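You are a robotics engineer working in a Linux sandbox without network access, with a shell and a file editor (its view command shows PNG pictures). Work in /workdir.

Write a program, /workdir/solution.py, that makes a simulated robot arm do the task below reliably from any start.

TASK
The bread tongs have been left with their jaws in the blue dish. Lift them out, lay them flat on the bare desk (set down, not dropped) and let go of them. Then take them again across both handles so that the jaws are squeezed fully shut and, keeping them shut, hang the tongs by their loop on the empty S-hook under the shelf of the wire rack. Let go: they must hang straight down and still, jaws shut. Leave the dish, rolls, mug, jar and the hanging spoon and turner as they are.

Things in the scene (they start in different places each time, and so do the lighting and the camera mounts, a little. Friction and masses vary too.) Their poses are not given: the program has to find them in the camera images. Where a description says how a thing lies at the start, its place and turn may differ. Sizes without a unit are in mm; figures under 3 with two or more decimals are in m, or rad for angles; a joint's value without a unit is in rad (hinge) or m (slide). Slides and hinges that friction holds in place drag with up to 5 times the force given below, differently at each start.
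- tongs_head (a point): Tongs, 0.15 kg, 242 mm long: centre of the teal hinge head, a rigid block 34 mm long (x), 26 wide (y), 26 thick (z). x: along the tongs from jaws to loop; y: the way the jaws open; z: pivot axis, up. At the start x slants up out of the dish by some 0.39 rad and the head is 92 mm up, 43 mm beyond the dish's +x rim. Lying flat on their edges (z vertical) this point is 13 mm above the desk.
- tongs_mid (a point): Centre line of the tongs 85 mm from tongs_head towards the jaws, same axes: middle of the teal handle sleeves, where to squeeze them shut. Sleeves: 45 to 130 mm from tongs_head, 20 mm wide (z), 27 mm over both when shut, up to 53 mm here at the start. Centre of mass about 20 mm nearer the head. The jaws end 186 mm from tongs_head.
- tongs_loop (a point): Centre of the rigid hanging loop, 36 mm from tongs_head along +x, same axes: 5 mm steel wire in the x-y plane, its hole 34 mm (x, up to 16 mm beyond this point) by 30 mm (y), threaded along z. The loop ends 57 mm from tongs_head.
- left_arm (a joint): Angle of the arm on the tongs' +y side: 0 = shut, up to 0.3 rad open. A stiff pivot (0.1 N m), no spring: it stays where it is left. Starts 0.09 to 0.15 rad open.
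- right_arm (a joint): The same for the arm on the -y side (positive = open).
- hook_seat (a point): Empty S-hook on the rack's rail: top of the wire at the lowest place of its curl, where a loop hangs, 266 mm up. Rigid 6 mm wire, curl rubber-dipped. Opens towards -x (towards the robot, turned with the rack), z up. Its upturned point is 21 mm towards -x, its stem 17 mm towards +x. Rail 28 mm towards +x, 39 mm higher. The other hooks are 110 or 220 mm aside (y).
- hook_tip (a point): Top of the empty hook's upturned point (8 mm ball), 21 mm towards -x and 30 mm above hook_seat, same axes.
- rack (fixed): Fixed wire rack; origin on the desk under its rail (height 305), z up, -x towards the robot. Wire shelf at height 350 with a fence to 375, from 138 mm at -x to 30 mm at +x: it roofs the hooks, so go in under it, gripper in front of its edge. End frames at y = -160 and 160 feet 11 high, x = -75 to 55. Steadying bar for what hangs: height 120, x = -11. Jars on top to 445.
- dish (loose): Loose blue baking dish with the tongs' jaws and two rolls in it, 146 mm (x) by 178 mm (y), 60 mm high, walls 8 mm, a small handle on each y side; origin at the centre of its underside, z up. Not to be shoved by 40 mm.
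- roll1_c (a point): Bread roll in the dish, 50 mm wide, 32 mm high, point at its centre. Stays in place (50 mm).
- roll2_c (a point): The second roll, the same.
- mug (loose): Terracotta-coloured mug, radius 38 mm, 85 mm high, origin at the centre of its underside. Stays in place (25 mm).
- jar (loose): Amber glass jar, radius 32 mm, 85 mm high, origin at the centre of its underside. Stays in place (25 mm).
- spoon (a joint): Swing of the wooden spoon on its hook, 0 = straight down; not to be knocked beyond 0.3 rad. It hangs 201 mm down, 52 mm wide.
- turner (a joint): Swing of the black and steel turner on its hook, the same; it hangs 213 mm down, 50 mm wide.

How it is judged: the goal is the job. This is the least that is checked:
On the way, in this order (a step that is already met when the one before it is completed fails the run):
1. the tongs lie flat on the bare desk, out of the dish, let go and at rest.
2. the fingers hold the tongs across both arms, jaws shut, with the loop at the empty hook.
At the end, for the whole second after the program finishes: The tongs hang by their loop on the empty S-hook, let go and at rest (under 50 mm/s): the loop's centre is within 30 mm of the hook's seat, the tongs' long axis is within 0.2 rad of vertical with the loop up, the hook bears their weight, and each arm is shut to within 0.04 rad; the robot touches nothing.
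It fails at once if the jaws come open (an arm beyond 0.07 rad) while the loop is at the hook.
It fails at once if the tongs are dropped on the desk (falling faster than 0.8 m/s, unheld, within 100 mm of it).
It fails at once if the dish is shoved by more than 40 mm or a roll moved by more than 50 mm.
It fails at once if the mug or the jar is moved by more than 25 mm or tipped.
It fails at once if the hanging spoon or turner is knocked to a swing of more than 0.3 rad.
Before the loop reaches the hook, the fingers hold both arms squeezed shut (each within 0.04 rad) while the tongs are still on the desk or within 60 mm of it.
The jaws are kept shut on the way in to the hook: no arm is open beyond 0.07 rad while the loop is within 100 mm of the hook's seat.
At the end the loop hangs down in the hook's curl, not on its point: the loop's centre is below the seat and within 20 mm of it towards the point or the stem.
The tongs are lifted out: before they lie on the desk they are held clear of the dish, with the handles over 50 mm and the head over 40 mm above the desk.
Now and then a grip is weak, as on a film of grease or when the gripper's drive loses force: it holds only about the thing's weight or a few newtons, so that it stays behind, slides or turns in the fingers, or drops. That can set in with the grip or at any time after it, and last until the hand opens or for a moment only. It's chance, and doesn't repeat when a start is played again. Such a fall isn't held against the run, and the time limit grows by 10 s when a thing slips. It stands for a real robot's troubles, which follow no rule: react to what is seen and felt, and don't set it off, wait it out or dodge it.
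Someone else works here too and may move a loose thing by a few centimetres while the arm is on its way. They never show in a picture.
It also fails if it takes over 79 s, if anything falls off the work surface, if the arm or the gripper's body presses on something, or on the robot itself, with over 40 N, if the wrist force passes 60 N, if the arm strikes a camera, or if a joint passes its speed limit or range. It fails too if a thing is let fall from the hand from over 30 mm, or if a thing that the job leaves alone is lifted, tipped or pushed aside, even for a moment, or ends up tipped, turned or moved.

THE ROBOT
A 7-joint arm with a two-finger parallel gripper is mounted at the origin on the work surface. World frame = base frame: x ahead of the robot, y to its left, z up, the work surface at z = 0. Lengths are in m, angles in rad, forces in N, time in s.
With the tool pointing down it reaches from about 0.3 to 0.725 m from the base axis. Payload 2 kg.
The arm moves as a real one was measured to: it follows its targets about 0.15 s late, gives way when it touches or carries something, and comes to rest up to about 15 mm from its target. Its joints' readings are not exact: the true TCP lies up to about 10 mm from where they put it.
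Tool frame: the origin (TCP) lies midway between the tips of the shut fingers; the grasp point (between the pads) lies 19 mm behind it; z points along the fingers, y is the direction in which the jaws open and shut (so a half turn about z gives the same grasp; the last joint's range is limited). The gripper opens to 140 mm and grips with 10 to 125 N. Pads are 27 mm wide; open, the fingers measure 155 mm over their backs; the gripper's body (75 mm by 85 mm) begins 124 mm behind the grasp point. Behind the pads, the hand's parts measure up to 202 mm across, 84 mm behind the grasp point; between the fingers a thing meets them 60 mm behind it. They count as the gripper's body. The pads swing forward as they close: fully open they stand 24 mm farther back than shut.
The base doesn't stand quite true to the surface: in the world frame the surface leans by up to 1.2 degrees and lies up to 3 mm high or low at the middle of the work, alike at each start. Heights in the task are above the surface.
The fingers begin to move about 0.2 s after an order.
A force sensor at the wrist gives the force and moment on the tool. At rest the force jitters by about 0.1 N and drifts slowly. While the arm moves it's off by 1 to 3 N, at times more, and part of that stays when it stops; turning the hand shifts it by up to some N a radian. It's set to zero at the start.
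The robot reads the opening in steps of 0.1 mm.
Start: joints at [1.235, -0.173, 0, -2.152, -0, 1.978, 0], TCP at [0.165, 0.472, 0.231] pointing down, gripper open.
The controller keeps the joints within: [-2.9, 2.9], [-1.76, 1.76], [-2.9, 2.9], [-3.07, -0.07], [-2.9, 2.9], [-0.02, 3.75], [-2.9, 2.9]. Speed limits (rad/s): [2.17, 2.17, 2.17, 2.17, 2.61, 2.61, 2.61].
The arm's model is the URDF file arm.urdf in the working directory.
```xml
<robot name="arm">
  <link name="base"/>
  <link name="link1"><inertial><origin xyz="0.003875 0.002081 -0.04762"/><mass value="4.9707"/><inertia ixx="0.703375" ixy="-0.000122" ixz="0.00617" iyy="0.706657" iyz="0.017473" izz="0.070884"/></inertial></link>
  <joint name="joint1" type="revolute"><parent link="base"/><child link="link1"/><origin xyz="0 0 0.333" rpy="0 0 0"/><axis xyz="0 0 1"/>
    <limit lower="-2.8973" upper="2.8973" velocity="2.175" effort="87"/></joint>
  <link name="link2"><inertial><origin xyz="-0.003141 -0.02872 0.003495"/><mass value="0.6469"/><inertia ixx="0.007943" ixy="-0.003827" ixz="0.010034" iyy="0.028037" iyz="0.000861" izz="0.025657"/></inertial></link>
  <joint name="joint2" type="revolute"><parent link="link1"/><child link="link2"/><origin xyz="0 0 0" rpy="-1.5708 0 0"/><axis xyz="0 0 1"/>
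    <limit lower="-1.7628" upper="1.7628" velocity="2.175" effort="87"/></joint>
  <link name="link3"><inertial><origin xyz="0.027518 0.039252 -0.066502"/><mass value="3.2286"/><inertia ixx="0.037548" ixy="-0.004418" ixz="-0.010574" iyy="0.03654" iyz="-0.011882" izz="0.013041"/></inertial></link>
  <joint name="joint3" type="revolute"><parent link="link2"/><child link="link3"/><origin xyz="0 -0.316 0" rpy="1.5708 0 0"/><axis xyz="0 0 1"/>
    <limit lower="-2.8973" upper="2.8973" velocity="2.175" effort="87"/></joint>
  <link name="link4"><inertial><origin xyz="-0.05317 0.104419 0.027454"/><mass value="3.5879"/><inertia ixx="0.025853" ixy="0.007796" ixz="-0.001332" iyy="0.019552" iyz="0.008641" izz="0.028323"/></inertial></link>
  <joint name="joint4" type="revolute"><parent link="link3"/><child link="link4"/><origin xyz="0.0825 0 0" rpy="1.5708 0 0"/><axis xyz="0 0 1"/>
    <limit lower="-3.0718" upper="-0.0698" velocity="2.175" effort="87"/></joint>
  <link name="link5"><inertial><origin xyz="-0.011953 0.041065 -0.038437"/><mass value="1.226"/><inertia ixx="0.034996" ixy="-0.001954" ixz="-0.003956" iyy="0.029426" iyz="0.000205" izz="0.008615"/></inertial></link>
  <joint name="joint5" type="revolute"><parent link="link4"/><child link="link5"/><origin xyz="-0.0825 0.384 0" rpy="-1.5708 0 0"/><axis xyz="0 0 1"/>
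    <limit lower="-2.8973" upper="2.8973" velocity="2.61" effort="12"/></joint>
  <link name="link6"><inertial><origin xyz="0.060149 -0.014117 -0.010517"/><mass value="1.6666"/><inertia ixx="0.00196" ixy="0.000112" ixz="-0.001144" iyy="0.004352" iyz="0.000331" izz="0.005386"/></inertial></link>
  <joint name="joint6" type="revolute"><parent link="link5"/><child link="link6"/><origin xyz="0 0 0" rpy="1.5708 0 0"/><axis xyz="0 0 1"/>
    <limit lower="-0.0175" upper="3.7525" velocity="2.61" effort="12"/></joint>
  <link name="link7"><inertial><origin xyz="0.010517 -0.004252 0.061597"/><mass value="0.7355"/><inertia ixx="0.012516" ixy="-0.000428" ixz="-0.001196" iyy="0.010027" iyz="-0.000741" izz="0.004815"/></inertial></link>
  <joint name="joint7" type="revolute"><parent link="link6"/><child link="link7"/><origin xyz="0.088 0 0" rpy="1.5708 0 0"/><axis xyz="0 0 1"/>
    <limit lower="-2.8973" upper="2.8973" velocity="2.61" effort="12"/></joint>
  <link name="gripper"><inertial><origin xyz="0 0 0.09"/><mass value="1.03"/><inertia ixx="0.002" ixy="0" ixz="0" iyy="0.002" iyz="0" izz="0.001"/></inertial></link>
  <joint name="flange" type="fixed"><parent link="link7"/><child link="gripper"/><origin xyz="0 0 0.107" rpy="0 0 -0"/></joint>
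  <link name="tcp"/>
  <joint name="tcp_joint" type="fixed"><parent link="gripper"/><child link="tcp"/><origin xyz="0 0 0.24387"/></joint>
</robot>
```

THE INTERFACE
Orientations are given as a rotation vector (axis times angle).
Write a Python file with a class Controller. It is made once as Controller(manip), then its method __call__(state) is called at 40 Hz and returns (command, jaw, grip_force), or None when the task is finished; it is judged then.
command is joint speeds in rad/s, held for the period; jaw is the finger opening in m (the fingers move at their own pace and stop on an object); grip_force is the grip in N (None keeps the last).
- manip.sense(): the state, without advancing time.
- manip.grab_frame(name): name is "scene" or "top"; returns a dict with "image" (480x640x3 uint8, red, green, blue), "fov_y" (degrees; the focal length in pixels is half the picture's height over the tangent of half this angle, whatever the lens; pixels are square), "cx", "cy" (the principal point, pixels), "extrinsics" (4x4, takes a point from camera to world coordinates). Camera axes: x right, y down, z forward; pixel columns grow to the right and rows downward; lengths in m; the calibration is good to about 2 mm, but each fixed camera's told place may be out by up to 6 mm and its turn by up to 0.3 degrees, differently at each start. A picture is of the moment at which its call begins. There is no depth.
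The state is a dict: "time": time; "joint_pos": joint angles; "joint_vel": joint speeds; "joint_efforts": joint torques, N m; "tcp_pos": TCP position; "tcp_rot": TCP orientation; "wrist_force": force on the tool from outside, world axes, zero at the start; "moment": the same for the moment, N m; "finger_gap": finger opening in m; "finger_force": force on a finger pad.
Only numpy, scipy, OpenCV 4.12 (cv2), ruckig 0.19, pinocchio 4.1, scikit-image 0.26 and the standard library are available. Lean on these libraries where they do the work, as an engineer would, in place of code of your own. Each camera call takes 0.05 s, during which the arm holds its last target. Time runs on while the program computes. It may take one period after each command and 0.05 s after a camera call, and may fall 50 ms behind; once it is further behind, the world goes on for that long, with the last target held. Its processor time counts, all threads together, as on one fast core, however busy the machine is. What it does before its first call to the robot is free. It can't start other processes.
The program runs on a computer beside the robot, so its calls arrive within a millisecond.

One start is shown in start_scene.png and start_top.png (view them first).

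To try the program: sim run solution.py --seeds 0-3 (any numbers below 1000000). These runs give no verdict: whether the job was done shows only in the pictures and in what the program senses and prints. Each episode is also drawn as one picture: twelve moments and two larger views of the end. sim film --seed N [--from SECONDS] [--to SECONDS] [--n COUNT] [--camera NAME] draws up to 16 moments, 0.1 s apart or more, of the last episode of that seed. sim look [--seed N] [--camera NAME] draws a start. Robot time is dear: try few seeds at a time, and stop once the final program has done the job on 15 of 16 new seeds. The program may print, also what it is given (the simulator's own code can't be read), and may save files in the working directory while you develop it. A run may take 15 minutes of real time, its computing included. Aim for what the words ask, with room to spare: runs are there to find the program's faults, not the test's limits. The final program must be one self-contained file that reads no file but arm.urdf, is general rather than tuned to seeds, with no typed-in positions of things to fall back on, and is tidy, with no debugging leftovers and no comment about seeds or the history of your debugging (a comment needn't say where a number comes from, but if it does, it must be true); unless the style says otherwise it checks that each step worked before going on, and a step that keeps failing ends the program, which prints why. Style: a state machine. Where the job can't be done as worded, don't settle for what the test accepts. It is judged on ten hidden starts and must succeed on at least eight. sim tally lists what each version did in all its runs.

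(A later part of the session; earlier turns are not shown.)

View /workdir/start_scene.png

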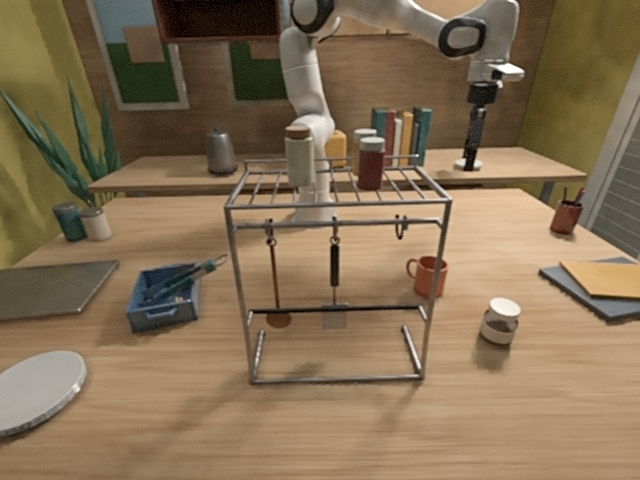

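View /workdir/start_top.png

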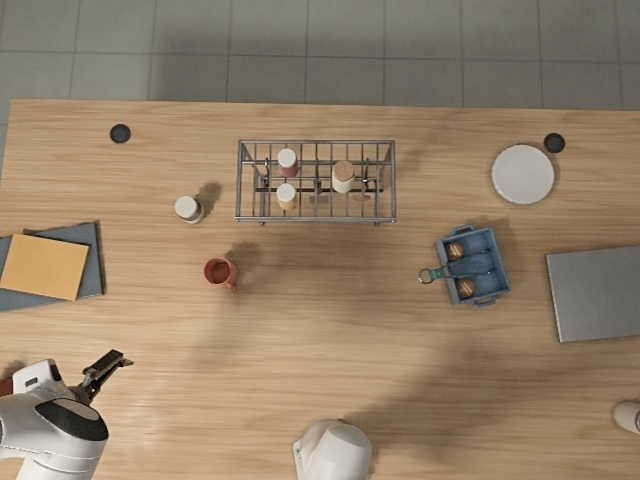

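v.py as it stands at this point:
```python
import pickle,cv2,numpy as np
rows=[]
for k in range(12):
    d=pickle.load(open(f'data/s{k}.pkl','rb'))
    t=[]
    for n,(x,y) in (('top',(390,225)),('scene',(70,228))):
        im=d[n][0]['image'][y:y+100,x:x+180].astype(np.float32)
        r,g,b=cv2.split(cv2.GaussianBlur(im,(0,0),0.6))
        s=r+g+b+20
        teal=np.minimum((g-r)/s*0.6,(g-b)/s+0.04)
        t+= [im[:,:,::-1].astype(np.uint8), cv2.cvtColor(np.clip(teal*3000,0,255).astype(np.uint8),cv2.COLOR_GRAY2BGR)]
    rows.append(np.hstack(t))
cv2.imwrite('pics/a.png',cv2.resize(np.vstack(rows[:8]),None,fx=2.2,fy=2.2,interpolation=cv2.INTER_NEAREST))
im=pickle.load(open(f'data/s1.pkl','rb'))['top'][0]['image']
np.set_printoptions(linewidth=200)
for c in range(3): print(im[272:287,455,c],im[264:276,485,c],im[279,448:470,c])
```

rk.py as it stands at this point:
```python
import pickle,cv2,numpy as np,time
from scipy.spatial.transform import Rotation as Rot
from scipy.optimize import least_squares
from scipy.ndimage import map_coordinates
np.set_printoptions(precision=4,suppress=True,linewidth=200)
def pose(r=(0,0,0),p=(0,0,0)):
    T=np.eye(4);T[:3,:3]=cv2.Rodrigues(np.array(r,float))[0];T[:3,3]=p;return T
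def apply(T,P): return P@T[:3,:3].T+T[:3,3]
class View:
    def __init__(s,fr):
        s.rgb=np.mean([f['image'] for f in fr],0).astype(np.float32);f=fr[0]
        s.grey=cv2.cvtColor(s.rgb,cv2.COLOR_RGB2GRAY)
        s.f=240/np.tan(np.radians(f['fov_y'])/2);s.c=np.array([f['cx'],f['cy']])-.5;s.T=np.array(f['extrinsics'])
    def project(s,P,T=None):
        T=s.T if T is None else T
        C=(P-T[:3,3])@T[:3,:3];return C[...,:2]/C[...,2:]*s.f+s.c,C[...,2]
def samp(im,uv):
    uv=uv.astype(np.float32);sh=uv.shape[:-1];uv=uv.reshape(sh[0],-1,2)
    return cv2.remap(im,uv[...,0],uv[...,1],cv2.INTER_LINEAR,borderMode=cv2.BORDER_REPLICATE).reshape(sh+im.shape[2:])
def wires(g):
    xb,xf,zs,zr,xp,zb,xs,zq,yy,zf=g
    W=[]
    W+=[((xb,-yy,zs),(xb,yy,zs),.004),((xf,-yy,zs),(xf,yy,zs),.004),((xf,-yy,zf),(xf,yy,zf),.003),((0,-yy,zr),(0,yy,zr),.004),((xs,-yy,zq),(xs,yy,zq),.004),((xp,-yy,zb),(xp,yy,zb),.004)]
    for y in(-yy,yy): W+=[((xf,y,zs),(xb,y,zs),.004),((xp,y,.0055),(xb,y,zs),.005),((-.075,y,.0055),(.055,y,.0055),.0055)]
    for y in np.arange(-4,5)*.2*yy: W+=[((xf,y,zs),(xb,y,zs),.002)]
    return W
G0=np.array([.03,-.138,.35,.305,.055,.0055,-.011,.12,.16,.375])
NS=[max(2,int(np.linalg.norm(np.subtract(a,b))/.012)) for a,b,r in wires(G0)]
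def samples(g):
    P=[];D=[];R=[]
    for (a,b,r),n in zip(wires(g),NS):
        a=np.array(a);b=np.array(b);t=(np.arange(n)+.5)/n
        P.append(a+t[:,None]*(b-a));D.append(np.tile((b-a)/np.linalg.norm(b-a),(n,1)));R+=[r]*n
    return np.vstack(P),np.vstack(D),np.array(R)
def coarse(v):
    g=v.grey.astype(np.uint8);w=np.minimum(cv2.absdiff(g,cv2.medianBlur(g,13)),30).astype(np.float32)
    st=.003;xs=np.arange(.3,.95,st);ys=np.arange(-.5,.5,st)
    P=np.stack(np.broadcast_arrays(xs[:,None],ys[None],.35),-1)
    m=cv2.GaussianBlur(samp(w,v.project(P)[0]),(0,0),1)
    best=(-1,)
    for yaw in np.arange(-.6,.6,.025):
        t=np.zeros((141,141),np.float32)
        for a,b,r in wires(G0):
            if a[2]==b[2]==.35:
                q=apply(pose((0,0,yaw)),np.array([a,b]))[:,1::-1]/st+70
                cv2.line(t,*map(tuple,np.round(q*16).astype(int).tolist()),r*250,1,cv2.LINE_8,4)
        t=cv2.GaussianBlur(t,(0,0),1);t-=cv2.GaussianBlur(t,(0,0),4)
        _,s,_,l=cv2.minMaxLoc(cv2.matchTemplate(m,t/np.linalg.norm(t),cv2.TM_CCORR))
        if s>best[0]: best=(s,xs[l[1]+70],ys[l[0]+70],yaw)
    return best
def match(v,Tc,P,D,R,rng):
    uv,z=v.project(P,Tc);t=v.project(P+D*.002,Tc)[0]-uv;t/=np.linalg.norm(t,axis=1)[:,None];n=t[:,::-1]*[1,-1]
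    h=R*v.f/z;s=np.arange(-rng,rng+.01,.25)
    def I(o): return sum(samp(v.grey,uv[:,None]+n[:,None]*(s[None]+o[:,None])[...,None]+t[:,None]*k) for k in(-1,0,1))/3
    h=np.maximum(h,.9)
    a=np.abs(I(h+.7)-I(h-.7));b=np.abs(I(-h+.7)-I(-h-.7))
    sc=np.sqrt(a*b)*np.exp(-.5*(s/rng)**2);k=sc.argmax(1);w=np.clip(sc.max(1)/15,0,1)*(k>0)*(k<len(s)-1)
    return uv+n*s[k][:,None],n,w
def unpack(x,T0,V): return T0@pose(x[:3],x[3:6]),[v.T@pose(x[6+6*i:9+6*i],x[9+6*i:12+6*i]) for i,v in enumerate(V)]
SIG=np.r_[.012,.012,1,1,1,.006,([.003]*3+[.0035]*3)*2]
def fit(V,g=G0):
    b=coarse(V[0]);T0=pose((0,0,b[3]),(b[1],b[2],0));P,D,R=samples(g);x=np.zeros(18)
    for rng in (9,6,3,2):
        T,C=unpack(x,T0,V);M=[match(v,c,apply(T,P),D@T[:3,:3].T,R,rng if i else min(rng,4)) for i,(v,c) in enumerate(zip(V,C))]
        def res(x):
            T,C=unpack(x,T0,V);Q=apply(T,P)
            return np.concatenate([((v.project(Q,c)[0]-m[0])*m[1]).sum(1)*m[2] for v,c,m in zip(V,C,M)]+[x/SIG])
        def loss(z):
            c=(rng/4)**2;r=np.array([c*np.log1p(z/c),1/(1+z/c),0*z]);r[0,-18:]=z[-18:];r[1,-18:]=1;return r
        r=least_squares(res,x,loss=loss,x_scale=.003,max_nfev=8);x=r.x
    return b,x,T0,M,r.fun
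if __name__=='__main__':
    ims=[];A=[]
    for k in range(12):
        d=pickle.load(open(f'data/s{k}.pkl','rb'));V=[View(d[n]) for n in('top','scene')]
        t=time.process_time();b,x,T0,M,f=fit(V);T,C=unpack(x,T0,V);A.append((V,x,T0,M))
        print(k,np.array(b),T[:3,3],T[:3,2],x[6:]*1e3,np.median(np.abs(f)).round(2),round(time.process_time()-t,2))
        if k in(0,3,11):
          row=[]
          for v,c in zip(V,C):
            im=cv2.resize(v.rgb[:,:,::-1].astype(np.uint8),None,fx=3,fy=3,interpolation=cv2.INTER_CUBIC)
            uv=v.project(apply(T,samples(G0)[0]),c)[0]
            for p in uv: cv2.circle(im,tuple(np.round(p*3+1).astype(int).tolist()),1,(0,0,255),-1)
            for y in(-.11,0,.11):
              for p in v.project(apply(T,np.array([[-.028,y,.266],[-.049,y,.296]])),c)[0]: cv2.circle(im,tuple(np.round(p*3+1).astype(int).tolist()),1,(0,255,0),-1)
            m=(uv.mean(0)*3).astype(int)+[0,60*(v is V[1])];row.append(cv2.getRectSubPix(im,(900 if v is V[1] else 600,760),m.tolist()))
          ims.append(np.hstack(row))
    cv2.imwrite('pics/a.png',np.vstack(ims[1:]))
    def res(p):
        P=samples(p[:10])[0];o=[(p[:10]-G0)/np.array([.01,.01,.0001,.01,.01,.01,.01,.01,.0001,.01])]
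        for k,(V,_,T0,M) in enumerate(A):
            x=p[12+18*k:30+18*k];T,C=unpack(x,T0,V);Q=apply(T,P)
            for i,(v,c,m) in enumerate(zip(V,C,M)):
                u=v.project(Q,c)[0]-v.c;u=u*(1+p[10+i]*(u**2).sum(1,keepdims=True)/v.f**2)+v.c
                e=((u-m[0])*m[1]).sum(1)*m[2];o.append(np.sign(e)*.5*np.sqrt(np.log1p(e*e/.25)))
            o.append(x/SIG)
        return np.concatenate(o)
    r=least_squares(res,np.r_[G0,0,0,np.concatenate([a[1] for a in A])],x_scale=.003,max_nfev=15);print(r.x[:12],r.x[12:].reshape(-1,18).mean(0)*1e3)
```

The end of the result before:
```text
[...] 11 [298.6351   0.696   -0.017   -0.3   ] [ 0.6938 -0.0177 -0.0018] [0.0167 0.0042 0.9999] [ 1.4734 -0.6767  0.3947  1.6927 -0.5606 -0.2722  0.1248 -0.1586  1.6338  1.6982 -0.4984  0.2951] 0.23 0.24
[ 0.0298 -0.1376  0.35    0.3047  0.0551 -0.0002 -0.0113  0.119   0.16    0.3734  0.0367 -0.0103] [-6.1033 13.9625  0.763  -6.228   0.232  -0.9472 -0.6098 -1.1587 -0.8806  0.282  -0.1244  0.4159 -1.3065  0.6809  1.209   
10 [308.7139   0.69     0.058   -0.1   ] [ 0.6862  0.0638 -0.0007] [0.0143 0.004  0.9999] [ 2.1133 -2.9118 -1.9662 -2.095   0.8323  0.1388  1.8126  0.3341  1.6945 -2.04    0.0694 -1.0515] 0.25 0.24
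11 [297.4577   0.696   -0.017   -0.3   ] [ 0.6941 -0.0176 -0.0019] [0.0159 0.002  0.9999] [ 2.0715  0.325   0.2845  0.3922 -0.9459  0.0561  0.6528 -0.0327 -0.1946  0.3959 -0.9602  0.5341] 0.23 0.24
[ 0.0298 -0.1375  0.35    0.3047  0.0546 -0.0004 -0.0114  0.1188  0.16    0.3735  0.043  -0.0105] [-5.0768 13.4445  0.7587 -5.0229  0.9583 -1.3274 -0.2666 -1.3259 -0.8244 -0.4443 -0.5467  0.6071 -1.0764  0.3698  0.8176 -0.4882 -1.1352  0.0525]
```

```bash
cd /workdir; cat > v.py <<'E'
from rk import *
for k in (3,4,6,8,10):
    v=View(pickle.load(open(f'data/s{k}.pkl','rb'))['top'])
    g=np.abs(cv2.Sobel(cv2.GaussianBlur(v.grey,(0,0),1),cv2.CV_32F,0,1));c=cv2.GaussianBlur(v.rgb[...,0]-v.rgb[...,2],(0,0),1)
    xs=np.arange(20,635,3);ys=[]
    for x in xs:
        y=80+np.argmax((np.diff(c[80:130,x])>0)*np.diff(c[80:130,x])*g[80:129,x]);y=y-2+np.argmax(g[y-2:y+3,x]);a,b,e=g[y-1:y+2,x];ys.append(y+.5*(a-e)/(a-2*b+e))
    u=(xs-v.c[0])/v.f
    r=least_squares(lambda p:np.polyval(p,u)-ys,[0,0,np.median(ys)],loss='cauchy',f_scale=.3);print(k,r.x,'k=',r.x[0]/(r.x[2]-v.c[1]),np.median(abs(r.fun)))
E
python v.py
python - <<'E'
s=open('/workdir/rk.py').read()
s=s.replace("xb,xf,zs,zr,xp,zb,xs,zq,yy,zf=g","xt,xc,zc,zr,xp,yp,xs,zq,zw,zf=g;xb=.03;xf=-.138;zs=.35;yy=.16")
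s=s.replace("((xp,-yy,zb),(xp,yy,zb),.004)","((xc,-yy,zc),(xc,yy,zc),.004)").replace("((xp,y,.0055),(xb,y,zs),.005)","((xp,y*yp/yy,.0055),(xt,y,zs),.005)").replace("W+=[((xf,y,zs),(xb,y,zs),.002)]","W+=[((xf,y,zw),(xb,y,zw),.002)]")
s=s.replace("G0=np.array([.03,-.138,.35,.305,.055,.0055,-.011,.12,.16,.375])","G0=np.array([.03,.055,.004,.305,.055,.16,-.011,.12,.35,.375])")
s=s.replace("[.01,.01,.0001,.01,.01,.01,.01,.01,.0001,.01]","[.01,.01,.01,.0001,.01,.01,.0001,.0001,.01,.01]")
open('/workdir/rk.py','w').write(s)
E
OMP_NUM_THREADS=1 python rk.py | tail -3
```

View /workdir/pics/a.png

```text
3 [ -0.0346  -1.5263 109.0256] k= 0.00024875982458528854 0.16745957491444585
4 [ -0.285   13.0181 112.5614] k= 0.002102600192896713 0.06816465559940355
6 [  0.6577   3.8411 111.5312] k= -0.0048147830268106305 0.06641998734872345
8 [  0.2241  17.829  109.1968] k= -0.0016127730401542788 0.036260208279628614
10 [ -0.0585  15.7788 101.7143] k= 0.00039952799443652363 0.08305409689121745
10 [308.7139   0.69     0.058   -0.1   ] [ 0.6876  0.0633 -0.0001] [0.012  0.0047 0.9999] [ 2.8883 -2.5719 -1.7705 -2.1974  0.9007  0.107   2.7326  0.2817  1.2392 -2.138   0.2831 -1.0125] 0.27 0.23
11 [297.4577   0.696   -0.017   -0.3   ] [ 0.6949 -0.0179 -0.0015] [0.0147 0.0026 0.9999] [ 2.8299  0.5026  0.3111  0.3081 -0.7611  0.0178  1.5459  0.0012 -0.4828  0.3114 -0.7268  0.4511] 0.23 0.24
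[ 0.0286  0.0563  0.0024  0.305   0.0501  0.1597 -0.0111  0.12    0.3505  0.3735  0.0211  0.0063] [-4.7847 14.1849  0.539  -4.4967  0.9435 -1.198   1.1168 -1.1186 -0.8398 -0.5196  0.385   0.152   0.6627  0.4119  0.6626 -0.5242 -0.3398 -0.6387]
```

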